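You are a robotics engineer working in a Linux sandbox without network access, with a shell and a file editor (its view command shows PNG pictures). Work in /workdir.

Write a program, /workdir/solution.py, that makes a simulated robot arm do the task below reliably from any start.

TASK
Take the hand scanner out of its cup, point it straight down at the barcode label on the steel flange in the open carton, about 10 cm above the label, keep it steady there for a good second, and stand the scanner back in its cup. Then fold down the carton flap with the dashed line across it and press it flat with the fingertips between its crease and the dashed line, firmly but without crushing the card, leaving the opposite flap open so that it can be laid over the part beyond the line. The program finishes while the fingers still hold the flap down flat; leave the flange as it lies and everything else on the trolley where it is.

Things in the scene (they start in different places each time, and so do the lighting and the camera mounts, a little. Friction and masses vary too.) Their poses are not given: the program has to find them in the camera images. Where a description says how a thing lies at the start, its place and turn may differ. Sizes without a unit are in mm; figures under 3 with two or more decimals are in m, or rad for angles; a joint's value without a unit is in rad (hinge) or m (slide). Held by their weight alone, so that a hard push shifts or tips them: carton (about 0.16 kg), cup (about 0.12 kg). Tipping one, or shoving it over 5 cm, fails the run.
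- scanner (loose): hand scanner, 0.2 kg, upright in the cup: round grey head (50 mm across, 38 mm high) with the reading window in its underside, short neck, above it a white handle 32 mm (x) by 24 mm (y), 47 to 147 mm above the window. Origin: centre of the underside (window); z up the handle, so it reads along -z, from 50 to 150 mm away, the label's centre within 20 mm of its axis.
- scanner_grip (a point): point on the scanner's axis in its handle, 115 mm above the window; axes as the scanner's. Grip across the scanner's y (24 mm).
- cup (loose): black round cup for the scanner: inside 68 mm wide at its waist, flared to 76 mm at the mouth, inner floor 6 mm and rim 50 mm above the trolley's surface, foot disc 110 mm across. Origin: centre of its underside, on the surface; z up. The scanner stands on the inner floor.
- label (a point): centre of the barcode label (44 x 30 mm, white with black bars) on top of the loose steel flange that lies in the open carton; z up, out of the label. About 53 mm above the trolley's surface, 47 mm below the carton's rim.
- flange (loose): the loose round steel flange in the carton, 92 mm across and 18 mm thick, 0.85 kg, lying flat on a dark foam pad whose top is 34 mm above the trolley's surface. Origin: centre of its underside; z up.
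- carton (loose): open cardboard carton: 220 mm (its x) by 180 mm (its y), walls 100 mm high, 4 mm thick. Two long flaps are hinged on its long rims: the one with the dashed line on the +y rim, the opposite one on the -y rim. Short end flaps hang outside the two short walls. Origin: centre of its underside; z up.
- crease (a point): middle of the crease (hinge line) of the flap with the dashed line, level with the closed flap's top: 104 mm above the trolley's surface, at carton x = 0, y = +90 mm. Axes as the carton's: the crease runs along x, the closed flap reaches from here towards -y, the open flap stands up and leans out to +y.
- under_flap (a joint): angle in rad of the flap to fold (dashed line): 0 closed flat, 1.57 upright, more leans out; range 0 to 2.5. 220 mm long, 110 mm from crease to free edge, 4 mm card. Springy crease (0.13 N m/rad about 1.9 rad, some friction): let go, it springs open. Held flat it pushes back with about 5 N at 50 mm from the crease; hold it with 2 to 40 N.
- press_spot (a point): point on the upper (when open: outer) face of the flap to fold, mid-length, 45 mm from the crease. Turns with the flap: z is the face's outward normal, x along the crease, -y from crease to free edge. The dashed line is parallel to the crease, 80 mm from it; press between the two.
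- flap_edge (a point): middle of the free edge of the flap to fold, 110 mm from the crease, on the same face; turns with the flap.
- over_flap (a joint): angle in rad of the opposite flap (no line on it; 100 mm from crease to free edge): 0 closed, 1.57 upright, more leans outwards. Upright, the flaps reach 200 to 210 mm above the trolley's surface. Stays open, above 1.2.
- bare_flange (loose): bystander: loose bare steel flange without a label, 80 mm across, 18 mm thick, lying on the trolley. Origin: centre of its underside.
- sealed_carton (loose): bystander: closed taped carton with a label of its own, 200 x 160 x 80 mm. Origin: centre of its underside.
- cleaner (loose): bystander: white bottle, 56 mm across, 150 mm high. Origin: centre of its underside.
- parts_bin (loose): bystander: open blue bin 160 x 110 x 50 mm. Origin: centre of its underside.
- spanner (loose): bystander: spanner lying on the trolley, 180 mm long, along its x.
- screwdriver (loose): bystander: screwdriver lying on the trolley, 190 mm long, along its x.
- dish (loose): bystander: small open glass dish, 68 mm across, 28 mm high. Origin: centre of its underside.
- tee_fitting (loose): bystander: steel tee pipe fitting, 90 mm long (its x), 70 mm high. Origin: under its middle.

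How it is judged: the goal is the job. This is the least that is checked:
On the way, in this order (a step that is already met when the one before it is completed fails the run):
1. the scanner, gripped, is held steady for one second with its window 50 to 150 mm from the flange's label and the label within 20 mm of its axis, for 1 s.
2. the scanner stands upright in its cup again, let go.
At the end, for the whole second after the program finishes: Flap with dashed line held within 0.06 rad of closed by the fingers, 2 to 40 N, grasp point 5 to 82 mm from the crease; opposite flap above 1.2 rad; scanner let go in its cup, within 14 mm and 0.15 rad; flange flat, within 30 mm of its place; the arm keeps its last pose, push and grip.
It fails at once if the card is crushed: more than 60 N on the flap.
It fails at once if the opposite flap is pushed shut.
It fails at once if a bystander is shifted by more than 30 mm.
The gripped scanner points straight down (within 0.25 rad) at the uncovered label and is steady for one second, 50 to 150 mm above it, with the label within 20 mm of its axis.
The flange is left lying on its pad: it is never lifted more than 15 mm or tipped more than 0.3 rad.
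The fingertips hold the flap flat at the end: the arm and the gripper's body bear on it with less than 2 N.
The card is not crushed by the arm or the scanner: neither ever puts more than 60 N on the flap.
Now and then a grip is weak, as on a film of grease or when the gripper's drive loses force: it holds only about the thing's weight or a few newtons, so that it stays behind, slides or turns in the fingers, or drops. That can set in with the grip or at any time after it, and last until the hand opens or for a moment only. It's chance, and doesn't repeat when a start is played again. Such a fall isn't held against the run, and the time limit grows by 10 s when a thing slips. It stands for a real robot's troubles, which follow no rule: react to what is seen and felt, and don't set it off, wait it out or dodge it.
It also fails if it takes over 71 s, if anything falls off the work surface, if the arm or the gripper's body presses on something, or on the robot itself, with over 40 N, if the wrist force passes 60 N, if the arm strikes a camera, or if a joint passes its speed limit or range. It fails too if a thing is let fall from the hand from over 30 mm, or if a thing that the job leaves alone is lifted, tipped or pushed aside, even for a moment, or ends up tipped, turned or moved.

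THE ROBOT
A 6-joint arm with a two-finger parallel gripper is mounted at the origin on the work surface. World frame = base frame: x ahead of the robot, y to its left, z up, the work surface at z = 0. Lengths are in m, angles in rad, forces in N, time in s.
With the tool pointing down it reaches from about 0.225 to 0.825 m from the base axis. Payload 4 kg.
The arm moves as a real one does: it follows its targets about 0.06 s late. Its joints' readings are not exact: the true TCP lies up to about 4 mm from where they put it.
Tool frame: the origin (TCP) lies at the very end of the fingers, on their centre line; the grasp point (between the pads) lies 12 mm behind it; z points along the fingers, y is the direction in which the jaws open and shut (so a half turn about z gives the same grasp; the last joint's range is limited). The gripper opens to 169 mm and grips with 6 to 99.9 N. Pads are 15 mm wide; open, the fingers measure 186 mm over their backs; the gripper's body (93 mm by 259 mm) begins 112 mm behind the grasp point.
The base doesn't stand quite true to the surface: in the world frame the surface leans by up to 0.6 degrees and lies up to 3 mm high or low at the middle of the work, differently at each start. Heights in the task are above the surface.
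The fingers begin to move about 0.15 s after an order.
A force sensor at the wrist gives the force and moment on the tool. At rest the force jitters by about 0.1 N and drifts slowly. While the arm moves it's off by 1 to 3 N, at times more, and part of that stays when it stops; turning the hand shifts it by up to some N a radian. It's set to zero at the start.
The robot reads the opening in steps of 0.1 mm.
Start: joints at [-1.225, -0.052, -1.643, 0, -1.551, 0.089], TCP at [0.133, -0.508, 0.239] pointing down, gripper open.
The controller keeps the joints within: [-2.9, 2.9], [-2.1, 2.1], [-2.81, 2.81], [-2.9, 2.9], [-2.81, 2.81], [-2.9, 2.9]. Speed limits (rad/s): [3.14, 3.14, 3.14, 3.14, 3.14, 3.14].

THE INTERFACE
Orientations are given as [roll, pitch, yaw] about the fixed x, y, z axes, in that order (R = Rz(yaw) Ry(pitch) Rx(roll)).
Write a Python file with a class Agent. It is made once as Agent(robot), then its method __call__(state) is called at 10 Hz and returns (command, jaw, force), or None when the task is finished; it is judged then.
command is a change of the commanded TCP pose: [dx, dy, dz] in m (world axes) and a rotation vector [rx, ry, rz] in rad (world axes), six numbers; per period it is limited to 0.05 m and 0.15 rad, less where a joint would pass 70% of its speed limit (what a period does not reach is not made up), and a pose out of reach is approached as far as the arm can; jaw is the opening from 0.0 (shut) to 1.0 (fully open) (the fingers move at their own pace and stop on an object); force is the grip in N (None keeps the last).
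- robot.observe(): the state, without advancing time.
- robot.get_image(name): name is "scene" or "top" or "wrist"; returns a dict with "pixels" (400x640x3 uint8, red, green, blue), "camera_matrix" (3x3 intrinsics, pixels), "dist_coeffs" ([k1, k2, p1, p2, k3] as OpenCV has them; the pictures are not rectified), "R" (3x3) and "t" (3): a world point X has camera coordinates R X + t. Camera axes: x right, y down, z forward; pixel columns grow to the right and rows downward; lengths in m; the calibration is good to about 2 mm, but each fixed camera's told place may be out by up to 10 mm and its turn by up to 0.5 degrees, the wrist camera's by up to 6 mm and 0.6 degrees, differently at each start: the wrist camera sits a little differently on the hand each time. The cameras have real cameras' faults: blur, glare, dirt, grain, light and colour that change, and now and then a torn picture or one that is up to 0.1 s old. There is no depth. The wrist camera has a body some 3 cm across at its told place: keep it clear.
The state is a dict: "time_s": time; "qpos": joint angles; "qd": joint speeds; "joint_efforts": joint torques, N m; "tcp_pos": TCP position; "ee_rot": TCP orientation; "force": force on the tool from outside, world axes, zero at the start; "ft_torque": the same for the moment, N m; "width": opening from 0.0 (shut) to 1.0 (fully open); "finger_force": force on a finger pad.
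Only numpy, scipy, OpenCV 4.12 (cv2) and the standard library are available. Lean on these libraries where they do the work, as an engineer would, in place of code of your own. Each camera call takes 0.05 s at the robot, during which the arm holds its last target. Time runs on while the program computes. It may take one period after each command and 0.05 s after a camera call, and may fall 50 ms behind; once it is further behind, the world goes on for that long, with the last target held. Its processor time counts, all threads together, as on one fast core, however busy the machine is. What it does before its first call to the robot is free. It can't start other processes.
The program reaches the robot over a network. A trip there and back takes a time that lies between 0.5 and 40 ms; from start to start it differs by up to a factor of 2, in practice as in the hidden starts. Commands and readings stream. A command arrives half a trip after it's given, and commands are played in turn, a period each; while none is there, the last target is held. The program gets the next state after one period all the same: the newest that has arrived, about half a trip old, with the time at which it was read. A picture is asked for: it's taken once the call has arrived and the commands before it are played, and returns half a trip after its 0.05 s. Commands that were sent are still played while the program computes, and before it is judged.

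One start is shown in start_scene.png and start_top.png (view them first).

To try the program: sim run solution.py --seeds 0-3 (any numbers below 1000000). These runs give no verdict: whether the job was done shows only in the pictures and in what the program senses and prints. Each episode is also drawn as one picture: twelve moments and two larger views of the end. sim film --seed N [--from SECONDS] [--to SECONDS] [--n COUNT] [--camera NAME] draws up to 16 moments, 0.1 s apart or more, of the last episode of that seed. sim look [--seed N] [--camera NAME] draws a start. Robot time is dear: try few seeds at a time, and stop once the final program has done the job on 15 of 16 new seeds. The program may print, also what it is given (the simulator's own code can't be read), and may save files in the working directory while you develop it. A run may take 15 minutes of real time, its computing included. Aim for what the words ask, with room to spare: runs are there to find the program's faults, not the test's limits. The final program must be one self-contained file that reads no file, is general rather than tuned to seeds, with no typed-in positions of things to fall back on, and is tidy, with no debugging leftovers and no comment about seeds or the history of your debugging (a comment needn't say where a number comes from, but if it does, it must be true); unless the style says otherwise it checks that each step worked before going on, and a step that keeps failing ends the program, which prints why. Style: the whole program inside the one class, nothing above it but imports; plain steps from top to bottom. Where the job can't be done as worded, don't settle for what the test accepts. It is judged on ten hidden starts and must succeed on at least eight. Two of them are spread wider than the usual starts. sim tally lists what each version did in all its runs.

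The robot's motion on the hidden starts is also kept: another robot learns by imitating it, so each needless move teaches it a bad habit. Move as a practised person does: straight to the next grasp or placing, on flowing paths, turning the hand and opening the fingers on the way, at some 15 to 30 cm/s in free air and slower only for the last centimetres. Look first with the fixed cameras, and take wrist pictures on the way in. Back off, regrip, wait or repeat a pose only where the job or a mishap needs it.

View /workdir/start_scene.png

View /workdir/start_top.png

```bash
cd /workdir; ls -la; sim --help; nproc; python3 -c "import cv2,scipy,numpy;print(cv2.__version__,scipy.__version__,numpy.__version__)"
```

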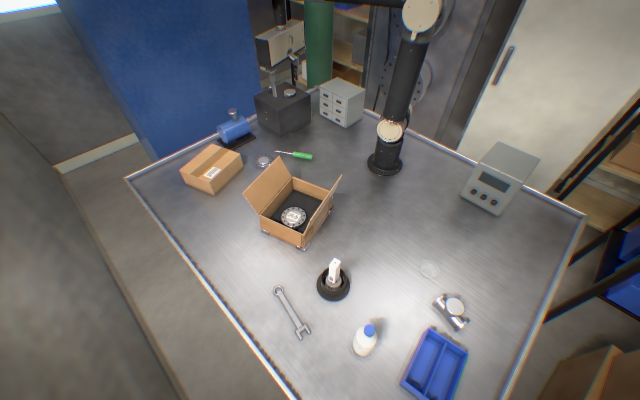

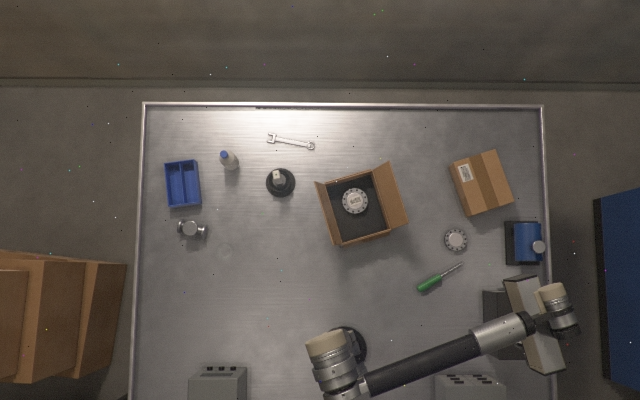

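```text
total 624
drwxr-xr-x  3 agent agent   4096 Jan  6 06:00 .
drwxr-xr-x 23 root  root    4096 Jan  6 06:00 ..
drwxr-xr-x  2 agent agent   4096 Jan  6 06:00 pics
-rw-r--r--  1 agent agent 295575 Jan  1  1970 start_scene.png
-rw-r--r--  1 agent agent 326146 Jan  1  1970 start_top.png
usage: sim [-h] {run,look,film,tally} ...

positional arguments:
  {run,look,film,tally}

options:
  -h, --help            show this help message and exit
4
4.12.0 1.16.1 2.3.5
```

```bash
cd /workdir; sim run --help; sim look --help; sim film --help; ls pics
mkdir -p d; cat > probe.py <<'E'
import numpy as np, cv2, pickle, time, os
class Agent:
    def __init__(s, robot):
        s.r=robot
    def __call__(s, st):
        d={n:s.r.get_image(n) for n in ("scene","top","wrist")}
        d['top2']=s.r.get_image('top'); d['scene2']=s.r.get_image('scene')
        d['st']=st
        k=len(os.listdir('d'))
        pickle.dump(d,open('d/p%02d_%d.pk'%(k,os.getpid()),'wb'))
        np.set_printoptions(precision=4,suppress=True)
        print(k,st)
        for n in ("scene","top","wrist"):
            print(n,{k:v for k,v in d[n].items() if k!='pixels'}, -np.array(d[n]['R']).T@d[n]['t'])
        return None
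E
sim run probe.py --seeds 0-1; ls d pics
```

```text
usage: sim run [-h] [--seeds SEEDS] [--film] program

positional arguments:
  program

options:
  -h, --help     show this help message and exit
  --seeds SEEDS
  --film
usage: sim look [-h] [--seed SEED] [--camera CAMERA]

options:
  -h, --help       show this help message and exit
  --seed SEED
  --camera CAMERA
usage: sim film [-h] [--seed SEED] [--from START] [--to STOP] [--n N]
                [--camera CAMERA]

options:
  -h, --help       show this help message and exit
  --seed SEED
  --from START
  --to STOP
  --n N
  --camera CAMERA
seed 0: ran (1.64 s)
  peaks (forces smoothed over 0.04 s; joint_speed as a share of its limit): {'wrist_N': 0.02, 'joint_speed': 0.0}
  printed:
    1 {'time_s': 0.0, 'qpos': array([-1.2253, -0.0525, -1.6433,  0.0035, -1.5526,  0.0887]), 'qd': array([ 0.0004, -0.0003, -0.0002, -0.0004, -0.0005, -0.0002]), 'joint_efforts': array([  0.0112, -24.2384,  26.7367,  -1.3909,   0.0208,   0.1074]), 'tcp_pos': array([ 0.1344, -0.5067,  0.2383]), 'ee_rot': array([-3.1382,  0.002 , -1.314 ]), 'force': array([0., 0., 0.]), 'ft_torque': array([-0.0001, -0.0013,  0.0008]), 'finger_force': 0.0, 'width': 0.9996687958362903}
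    scene {'camera_matrix': array([[275.2222,   0.    , 319.5   ],
           [  0.    , 275.2222, 199.5   ],
           [  0.    ,   0.    ,   1.    ]]), 'dist_coeffs': array([-0.0033,  0.0014,  0.    ,  0.    ,  0.    ]), 'R': array([[-0.716 ,  0.6979,  0.0148],
           [ 0.5468,  0.5739, -0.6096],
           [-0.434 , -0.4284, -0.7926]]), 't': array([ 0.2935, -0.1991,  1.272 ])} [0.871  0.4544 0.8824]
    top {'camera_matrix': array([[504.2222,   0.    , 333.5   ],
           [  0.    , 504.2222, 211.3889],
           [  0.    ,   0.    ,   1.    ]]), 'dist_coeffs': array([-0.0024,  0.    ,  0.    ,  0.    ,  0.    ]), 'R': array([[-0.0102, -0.9999, -0.0051],
           [-0.9938,  0.0107, -0.1105],
           [ 0.1105,  0.004 , -0.9939]]), 't': array([0.0421, 0.4932, 1.7914])} [0.2925 0.0297 1.8351]
    wrist {'camera_matrix': array([[360.3333,   0.    , 320.3333],
           [  0.    , 360.1667, 199.8333],
           [  0.    ,   0.    ,   1.    ]]), 'dist_coeffs': array([-0.028 ,  0.0185,  0.    ,  0.    ,  0.    ]), 'R': array([[-0.9671, -0.2544, -0.0032],
           [-0.2495,  0.9459,  0.2073],
           [-0.0497,  0.2013, -0.9783]]), 't': array([-0.0063,  0.4855,  0.5755])} [ 0.1436 -0.5766  0.4623]
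seed 1: ran (1.62 s)
  peaks (forces smoothed over 0.04 s; joint_speed as a share of its limit): {'wrist_N': 0.02, 'joint_speed': 0.0}
  printed:
    0 {'time_s': 0.0, 'qpos': array([-1.2251, -0.05  , -1.6433,  0.0036, -1.5518,  0.0888]), 'qd': array([ 0.0002,  0.0003, -0.0005, -0.0002,  0.0017,  0.0011]), 'joint_efforts': array([  1.9038, -20.3049,  26.7453,  -1.3614,   0.0751,   0.0627]), 'tcp_pos': array([ 0.1346, -0.5069,  0.237 ]), 'ee_rot': array([-3.1383,  0.0037, -1.314 ]), 'force': array([0., 0., 0.]), 'ft_torque': array([0.0146, 0.0098, 0.0055]), 'finger_force': 0.0, 'width': 0.9996687958362903}
    scene {'camera_matrix': array([[275.2222,   0.    , 319.5   ],
           [  0.    , 275.2222, 199.5   ],
           [  0.    ,   0.    ,   1.    ]]), 'dist_coeffs': array([-0.0033,  0.0014,  0.    ,  0.    ,  0.    ]), 'R': array([[-0.687 ,  0.7266,  0.0116],
           [ 0.5653,  0.5444, -0.6197],
           [-0.4566, -0.4191, -0.7848]]), 't': array([ 0.2771, -0.2227,  1.2397])} [0.8823 0.4395 0.8316]
    top {'camera_matrix': array([[504.2222,   0.    , 333.5   ],
           [  0.    , 504.2222, 211.3889],
           [  0.    ,   0.    ,   1.    ]]), 'dist_coeffs': array([-0.0024,  0.    ,  0.    ,  0.    ,  0.    ]), 'R': array([[-0.02  , -0.9998, -0.0064],
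           [-0.9939,  0.0206, -0.1087],
           [ 0.1088,  0.0042, -0.9941]]), 't': array([0.0706, 0.4835, 1.8096])} [0.2851 0.053  1.8519]
    wrist {'camera_matrix': array([[360.3333,   0.    , 320.3333],
           [  0.    , 360.1667, 199.8333],
           [  0.    ,   0.    ,   1.    ]]), 'dist_coeffs': array([-0.028 ,  0.0185,  0.    ,  0.    ,  0.    ]), 'R': array([[-0.9671, -0.2545, -0.0031],
           [-0.2495,  0.9456,  0.2089],
           [-0.0502,  0.2028, -0.9779]]), 't': array([-0.0062,  0.4855,  0.575 ])} [ 0.144  -0.5773  0.4609]
2 run
d:
p00_870.pk
p01_869.pk

pics:
```

```bash
cd /workdir; sim tally; sed -i '/print(/d; /for n in ("scene","top","wrist"):$/d' probe.py; sed -i "s/^        return None/        print(k,os.getpid()); return None/" probe.py; cat probe.py; sim run probe.py --seeds 2-17 | grep -v -e peaks -e printed; ls d pics; sim look --seed 0 --camera wrist
```

```text
version 1, probe.py: 2 runs, on seeds 0-1; peak wrist force 0 N, highest fall 0 mm, largest shift of a thing to be left alone 0 mm
The program as it stands hasn't run.
import numpy as np, cv2, pickle, time, os
class Agent:
    def __init__(s, robot):
        s.r=robot
    def __call__(s, st):
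        d={n:s.r.get_image(n) for n in ("scene","top","wrist")}
        d['top2']=s.r.get_image('top'); d['scene2']=s.r.get_image('scene')
        d['st']=st
        k=len(os.listdir('d'))
        pickle.dump(d,open('d/p%02d_%d.pk'%(k,os.getpid()),'wb'))
        np.set_printoptions(precision=4,suppress=True)
        print(k,os.getpid()); return None
seed 2: ran (1.63 s)
    3 1416
seed 3: ran (1.62 s)
    2 1417
seed 4: ran (1.64 s)
    5 1414
seed 5: ran (1.61 s)
    4 1418
seed 6: ran (1.64 s)
    6 2439
seed 7: ran (1.62 s)
    7 2442
seed 8: ran (1.63 s)
    9 2445
seed 9: ran (1.66 s)
    8 2448
seed 10: ran (1.62 s)
    10 3463
seed 11: ran (1.66 s)
    13 3466
seed 12: ran (1.65 s)
    11 3469
seed 13: ran (1.63 s)
    12 3472
seed 14: ran (1.61 s)
    14 4487
seed 15: ran (1.61 s)
    15 4490
seed 16: ran (1.63 s)
    17 4493
seed 17: ran (1.62 s)
    16 4496
16 run
d:
p00_870.pk
p01_869.pk
p02_1417.pk
p03_1416.pk
p04_1418.pk
p05_1414.pk
p06_2439.pk
p07_2442.pk
p08_2448.pk
p09_2445.pk
p10_3463.pk
p11_3469.pk
p12_3472.pk
p13_3466.pk
p14_4487.pk
p15_4490.pk
p16_4496.pk
p17_4493.pk

pics:
picture: /workdir/pics/look_1.png
```

```bash
cd /workdir/d; i=0; for p in 869:1 870:0 1416:2 1417:3 1414:4 1418:5 2439:6 2442:7 2445:8 2448:9 3463:10 3466:11 3469:12 3472:13 4487:14 4490:15 4493:16 4496:17; do mv p*_${p%:*}.pk s${p#*:}.pk; done; ls; cd ..
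cat > mont.py <<'E'
import pickle,cv2,numpy as np
for cam,(x0,x1,y0,y1) in (('top',(190,490,90,320)),('scene',(170,470,110,340))):
  for part in (0,1):
    ims=[]
    for i in range(part*9,part*9+9):
        d=pickle.load(open(f'd/s{i}.pk','rb'))
        im=cv2.resize(d[cam]['pixels'][y0:y1,x0:x1,::-1],None,fx=2,fy=2,interpolation=cv2.INTER_CUBIC)
        cv2.putText(im,str(i),(5,25),0,1,(0,255,0),2); ims.append(im)
    cv2.imwrite(f'pics/m_{cam}{part}.png',np.vstack([np.hstack(ims[k:k+3]) for k in (0,3,6)]))
E
python3 mont.py
```

View /workdir/pics/m_top0.png

View /workdir/pics/m_scene0.png

View /workdir/pics/m_top1.png

View /workdir/pics/m_scene1.png

View /workdir/pics/look_1.png

```text
s0.pk
s1.pk
s10.pk
s11.pk
s12.pk
s13.pk
s14.pk
s15.pk
s16.pk
s17.pk
s2.pk
s3.pk
s4.pk
s5.pk
s6.pk
s7.pk
s8.pk
s9.pk
```

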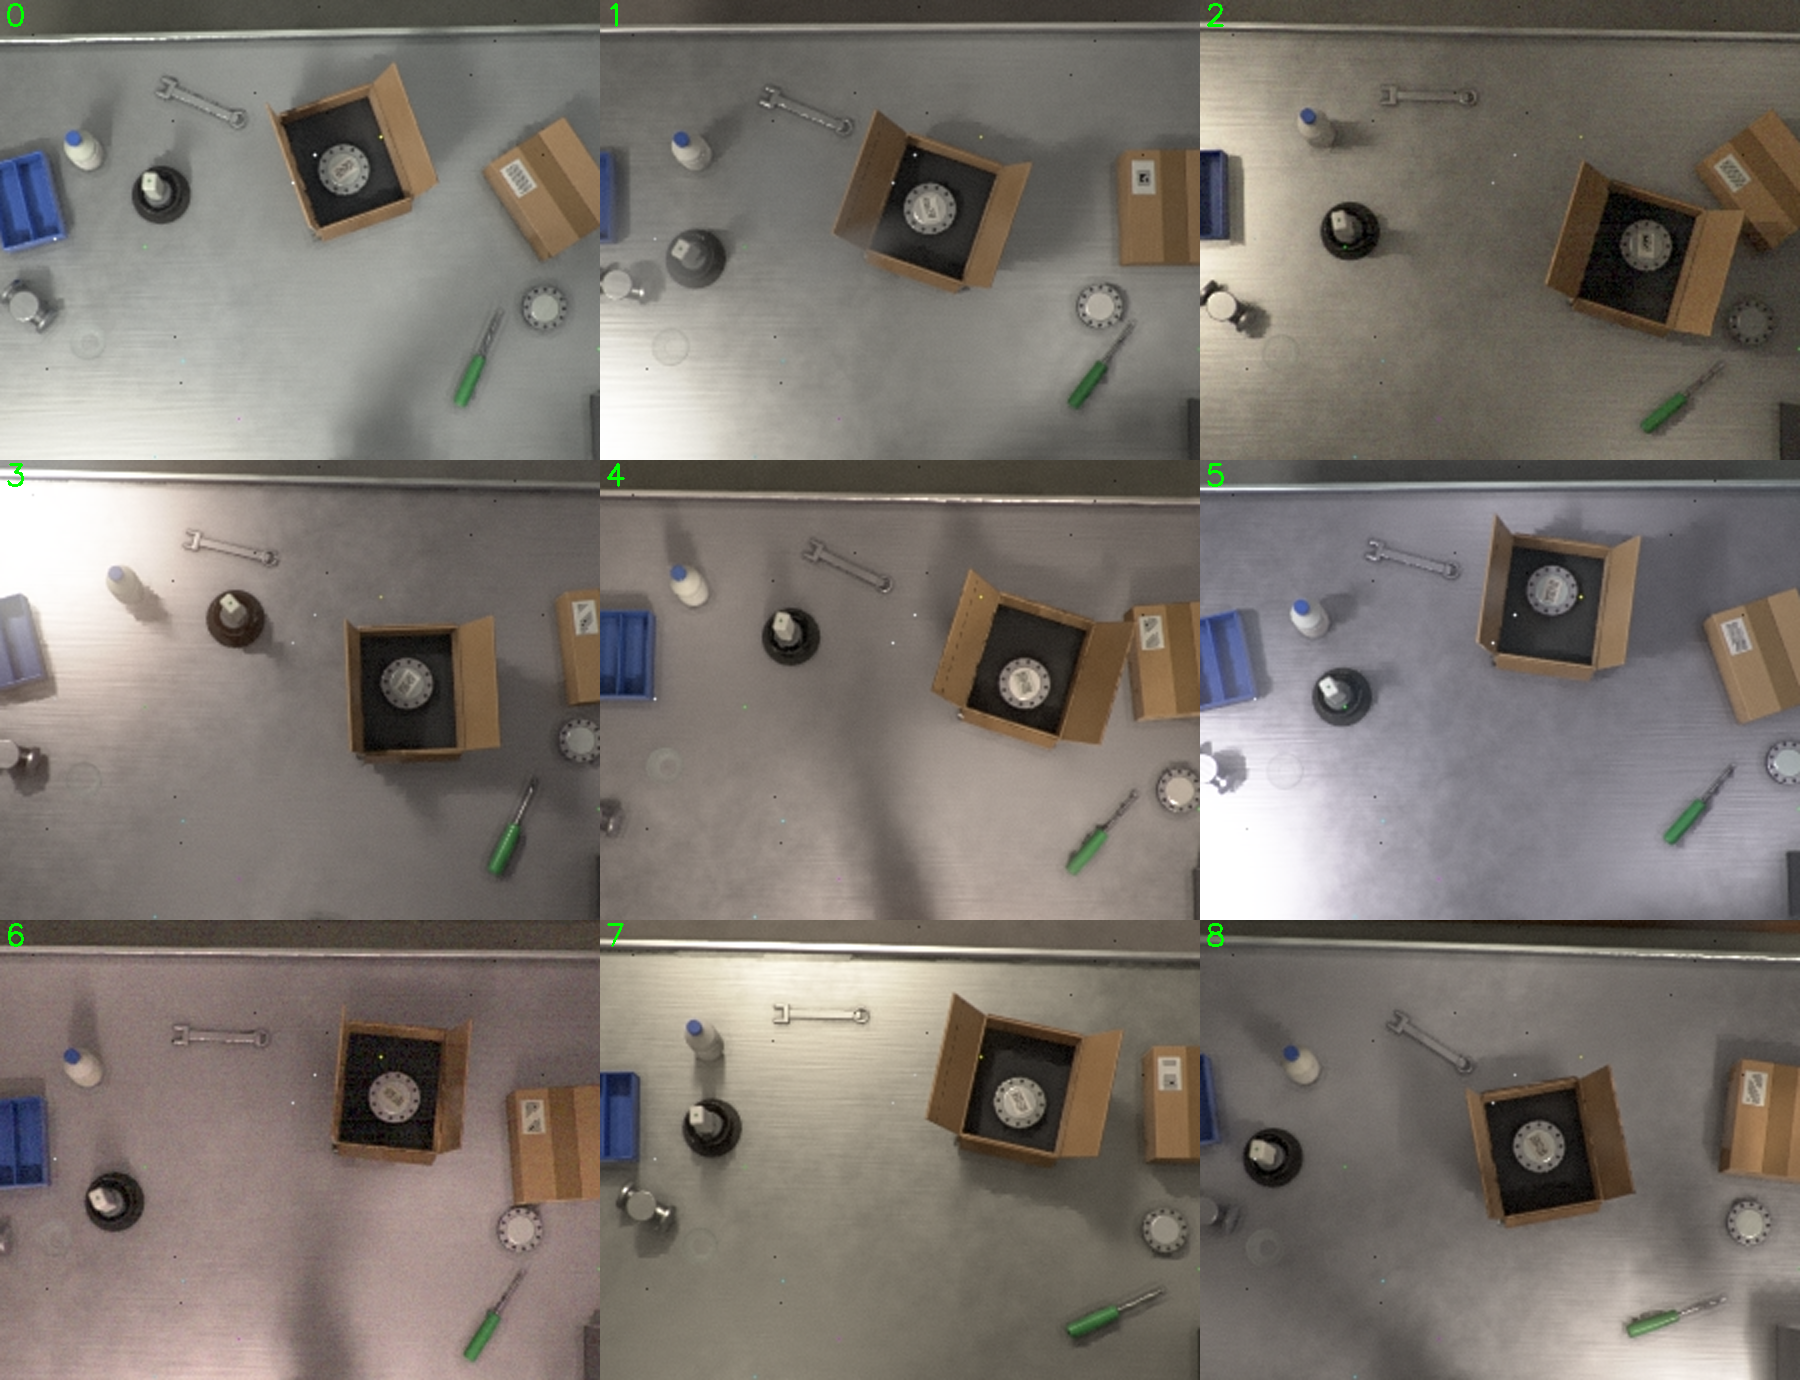

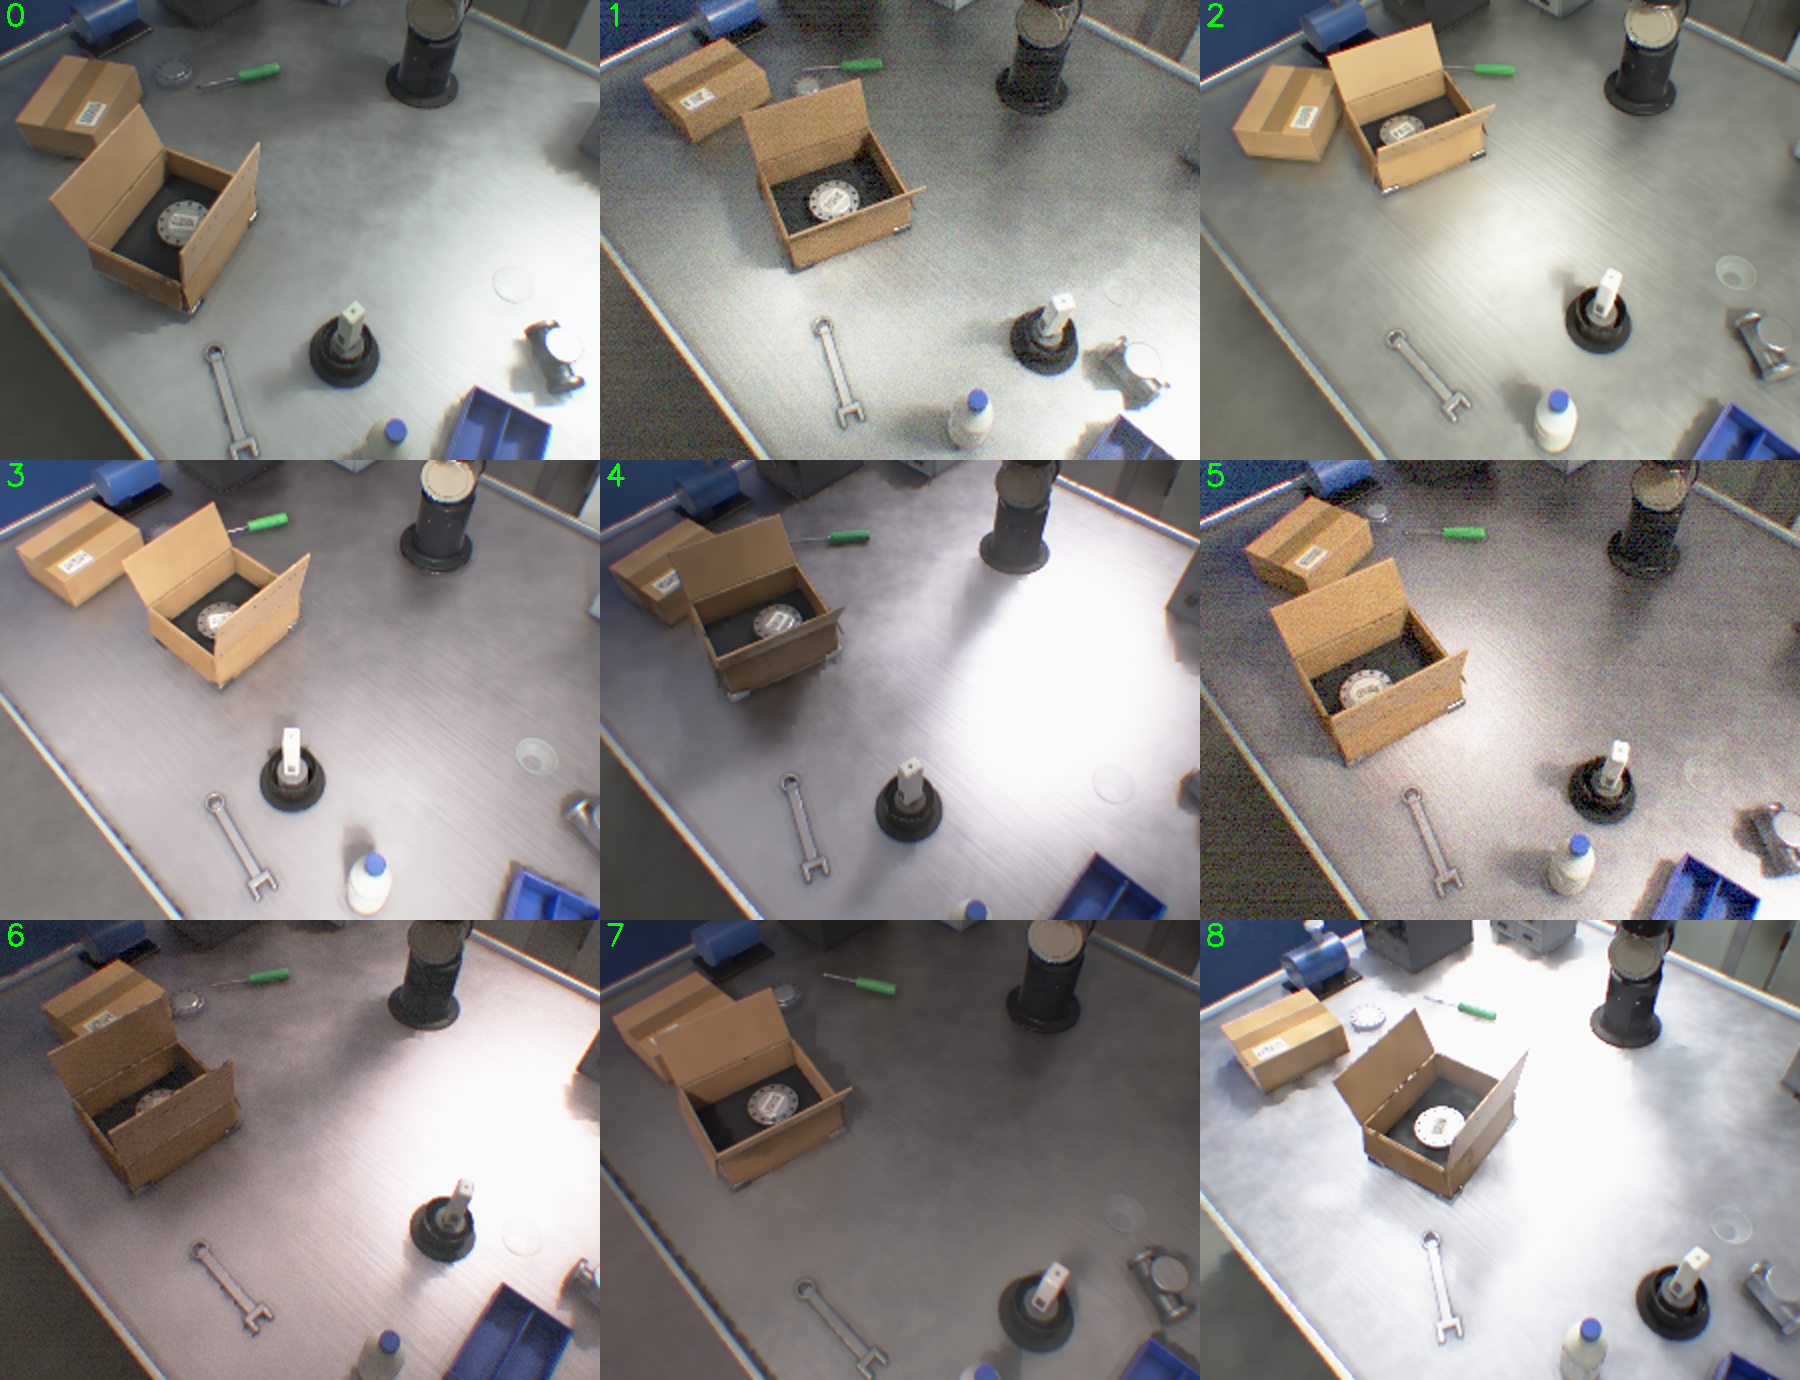

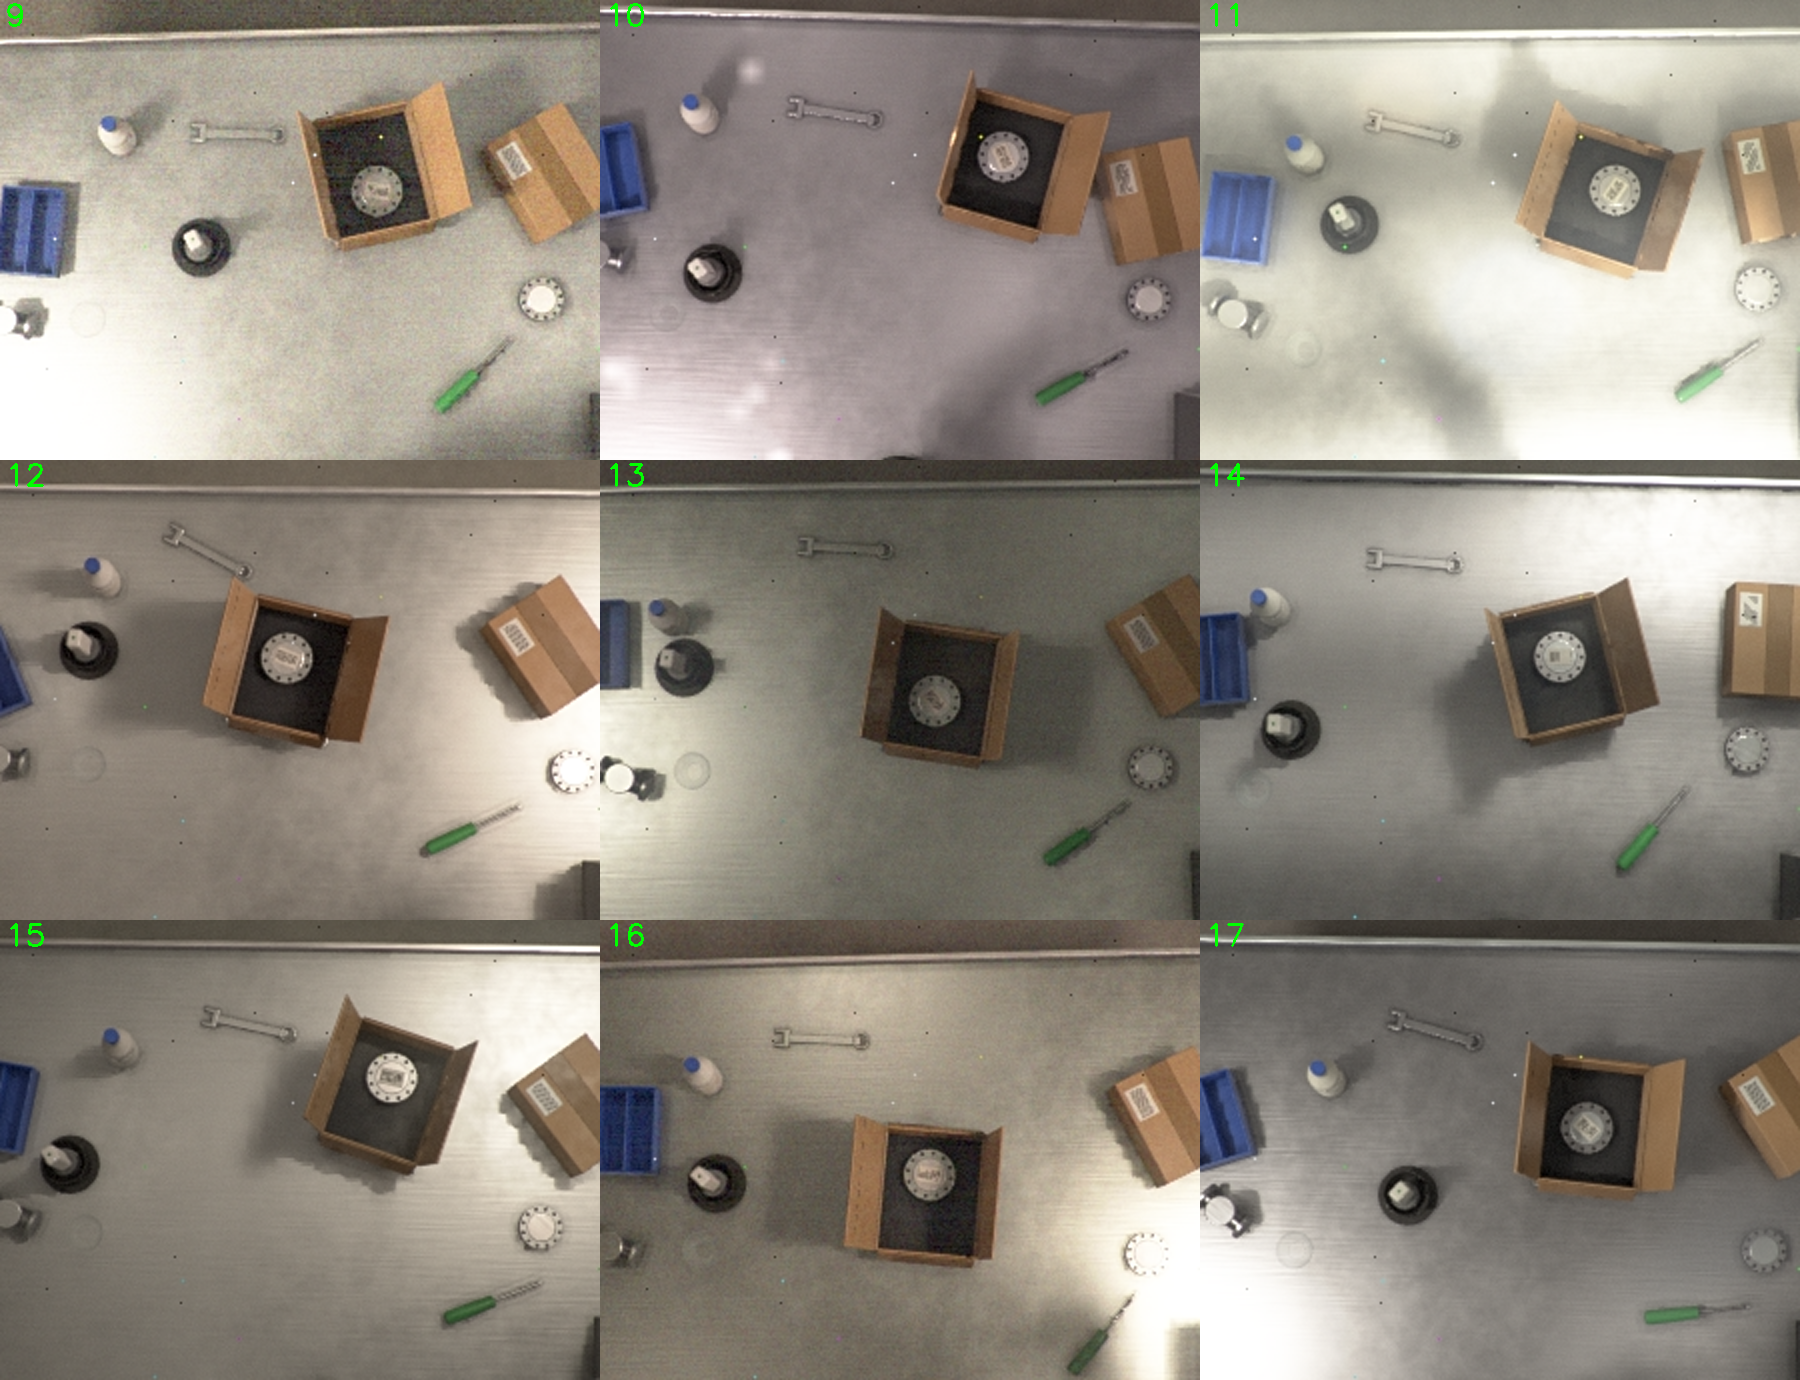

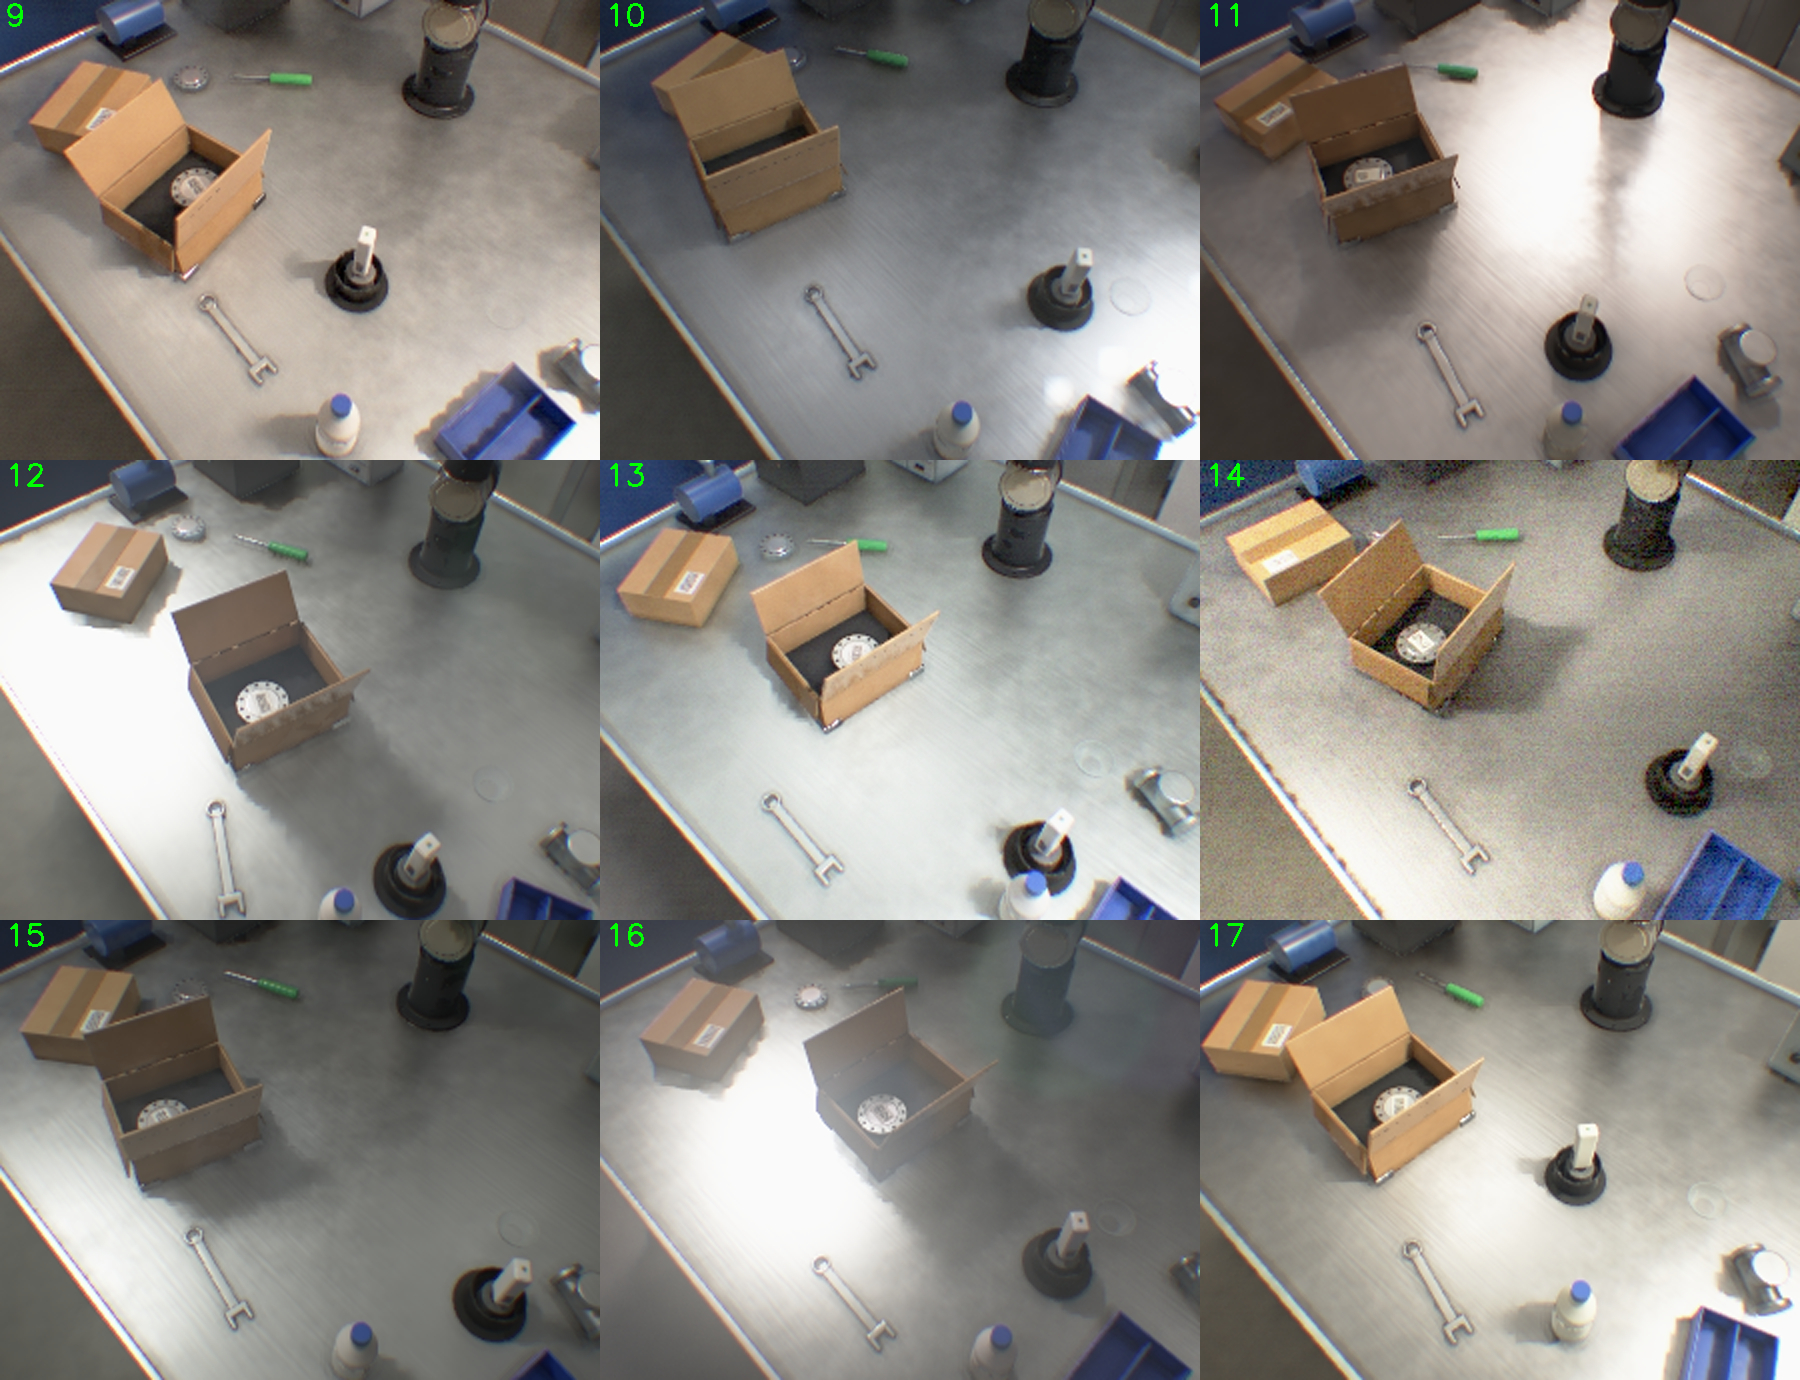

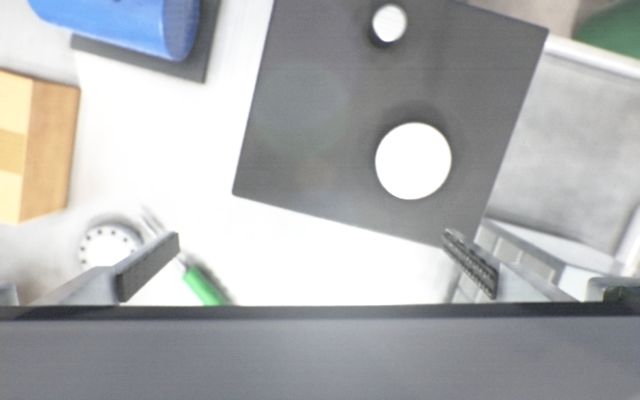

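```bash
cd /workdir; cat > per.py <<'E'
import numpy as np, cv2
from scipy.optimize import minimize
from scipy.spatial.transform import Rotation as Rot
def project(v,P):
    P=np.asarray(P,float)
    c=P@v['R'].T+v['t']
    xy=c[...,:2]/np.maximum(c[...,2:],1e-3)
    r2=np.minimum((xy**2).sum(-1,keepdims=True),4)
    k=v['dist_coeffs'];K=v['camera_matrix']
    return xy*(1+k[0]*r2+k[1]*r2**2)*[K[0,0],K[1,1]]+K[:2,2]
def plan(v,z,c,half,res):
    a=np.arange(-half,half+res/2,res)
    X,Y=np.meshgrid(c[0]+a,c[1]+a,indexing='ij')
    P=np.dstack([X,Y,np.full_like(X,z)])
    uv=project(v,P).astype(np.float32)
    return cv2.remap(v['pixels'],uv,None,cv2.INTER_LINEAR,borderMode=cv2.BORDER_REPLICATE),P
def disc(v,z,r,sign,c=(0.45,0),half=0.6,res=0.003):
    im,P=plan(v,z,c,half,res)
    g=cv2.GaussianBlur(np.log(im.astype(np.float32).mean(2)+10),(0,0),1)
    n=int(r/res)+5
    a,b=np.mgrid[-n:n+1,-n:n+1]*res
    d=np.hypot(a,b)+1e-9
    ring=np.exp(-((d-r)/res)**2); ring/=ring.sum()
    ga,gb=np.gradient(g); m=np.hypot(ga,gb)+0.08
    s=sign*(cv2.filter2D(ga/m,-1,ring*a/d)+cv2.filter2D(gb/m,-1,ring*b/d))
    i=np.unravel_index(s.argmax(),s.shape)
    s2=s.copy(); s2[np.linalg.norm(P-P[i],axis=2)<0.04]=0
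    j=np.unravel_index(s2.argmax(),s.shape)
    return P[i],s[i],P[j],s2[j]
if __name__=='__main__':
    import pickle,time
    np.set_printoptions(precision=3,suppress=True)
    for i in range(18):
        d=pickle.load(open(f'd/s{i}.pk','rb'))
        t=time.time()
        print(i,*disc(d['top'],0.005,0.055,1),'|',*disc(d['top'],0.05,0.046,-1),time.time()-t)
E
python3 per.py
```

```text
0 [0.585 0.294 0.005] 0.6671635 [0.696 0.018 0.005] 0.38022023 | [ 0.615 -0.042  0.05 ] 0.74618495 [-0.099  0.06   0.05 ] 0.34428906 0.23488378524780273
1 [0.474 0.387 0.005] 0.57273144 [ 0.162 -0.534  0.005] 0.41912216 | [ 0.552 -0.039  0.05 ] 0.7470865 [-0.081  0.06   0.05 ] 0.38334018 0.1796715259552002
2 [0.522 0.294 0.005] 0.75724876 [ 0.015 -0.027  0.005] 0.40276527 | [ 0.498 -0.249  0.05 ] 0.76827705 [-0.075  0.039  0.05 ] 0.34745872 0.16552042961120605
3 [0.63  0.159 0.005] 0.6971243 [ 0.003 -0.042  0.005] 0.4769763 | [ 0.51  -0.156  0.05 ] 0.74632025 [-0.075  0.021  0.05 ] 0.34185457 0.15919733047485352
4 [0.618 0.24  0.005] 0.66443264 [ 0.63  -0.183  0.005] 0.32827476 | [ 0.525 -0.189  0.05 ] 0.77470434 [ 0.021 -0.486  0.05 ] 0.35366297 0.1712503433227539
5 [0.501 0.306 0.005] 0.6488987 [ 0.    -0.027  0.005] 0.38944423 | [ 0.681 -0.081  0.05 ] 0.7284112 [-0.081  0.042  0.05 ] 0.34853494 0.16943097114562988
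6 [0.423 0.345 0.005] 0.70742977 [ 0.699 -0.12   0.005] 0.34387767 | [ 0.615 -0.162  0.05 ] 0.7823107 [-0.027  0.066  0.05 ] 0.41810727 0.19144439697265625
7 [0.552 0.387 0.005] 0.6650076 [ 0.009 -0.036  0.005] 0.42668158 | [ 0.606 -0.171  0.05 ] 0.7545386 [-0.072  0.033  0.05 ] 0.38895312 0.17667031288146973
8 [0.492 0.42  0.005] 0.7286437 [ 0.453 -0.045  0.005] 0.3114395 | [ 0.519 -0.066  0.05 ] 0.7753451 [-0.108  0.024  0.05 ] 0.40867072 0.18326234817504883
9 [0.504 0.204 0.005] 0.69781125 [ 0.165 -0.537  0.005] 0.40731168 | [ 0.594 -0.12   0.05 ] 0.7158219 [-0.075  0.045  0.05 ] 0.30260158 0.17823123931884766
10 [0.405 0.36  0.005] 0.711429 [-0.057  0.438  0.005] 0.31806678 | [ 0.627 -0.168  0.05 ] 0.7636125 [-0.033 -0.102  0.05 ] 0.38253167 0.16207289695739746
11 [0.519 0.315 0.005] 0.58516055 [ 0.603 -0.273  0.005] 0.29909068 | [ 0.573 -0.174  0.05 ] 0.6380521 [ 0.546 -0.342  0.05 ] 0.20988242 0.15924286842346191
12 [0.594 0.414 0.005] 0.68951195 [0.498 0.015 0.005] 0.34913903 | [0.573 0.048 0.05 ] 0.788357 [0.03  0.009 0.05 ] 0.39814788 0.16751599311828613
13 [0.567 0.432 0.005] 0.68943584 [ 0.006 -0.021  0.005] 0.39354408 | [ 0.495 -0.03   0.05 ] 0.7071831 [-0.084  0.045  0.05 ] 0.31704623 0.1640024185180664
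14 [0.411 0.402 0.005] 0.68245864 [ 0.147 -0.543  0.005] 0.37065333 | [ 0.552 -0.084  0.05 ] 0.7379329 [ 0.039 -0.492  0.05 ] 0.35979447 0.16434764862060547
15 [0.471 0.471 0.005] 0.6503855 [ 0.    -0.024  0.005] 0.40239513 | [ 0.633 -0.12   0.05 ] 0.7731075 [ 0.087 -0.561  0.05 ] 0.36589625 0.16367268562316895
16 [0.471 0.369 0.005] 0.6429391 [ 0.504 -0.105  0.005] 0.40129474 | [ 0.474 -0.027  0.05 ] 0.7484752 [-0.087  0.021  0.05 ] 0.3861192 0.163130521774292
17 [0.408 0.216 0.005] 0.7015607 [-0.018 -0.015  0.005] 0.41624713 | [ 0.534 -0.105  0.05 ] 0.7309903 [ 0.057 -0.555  0.05 ] 0.37154314 0.16737961769104004
```

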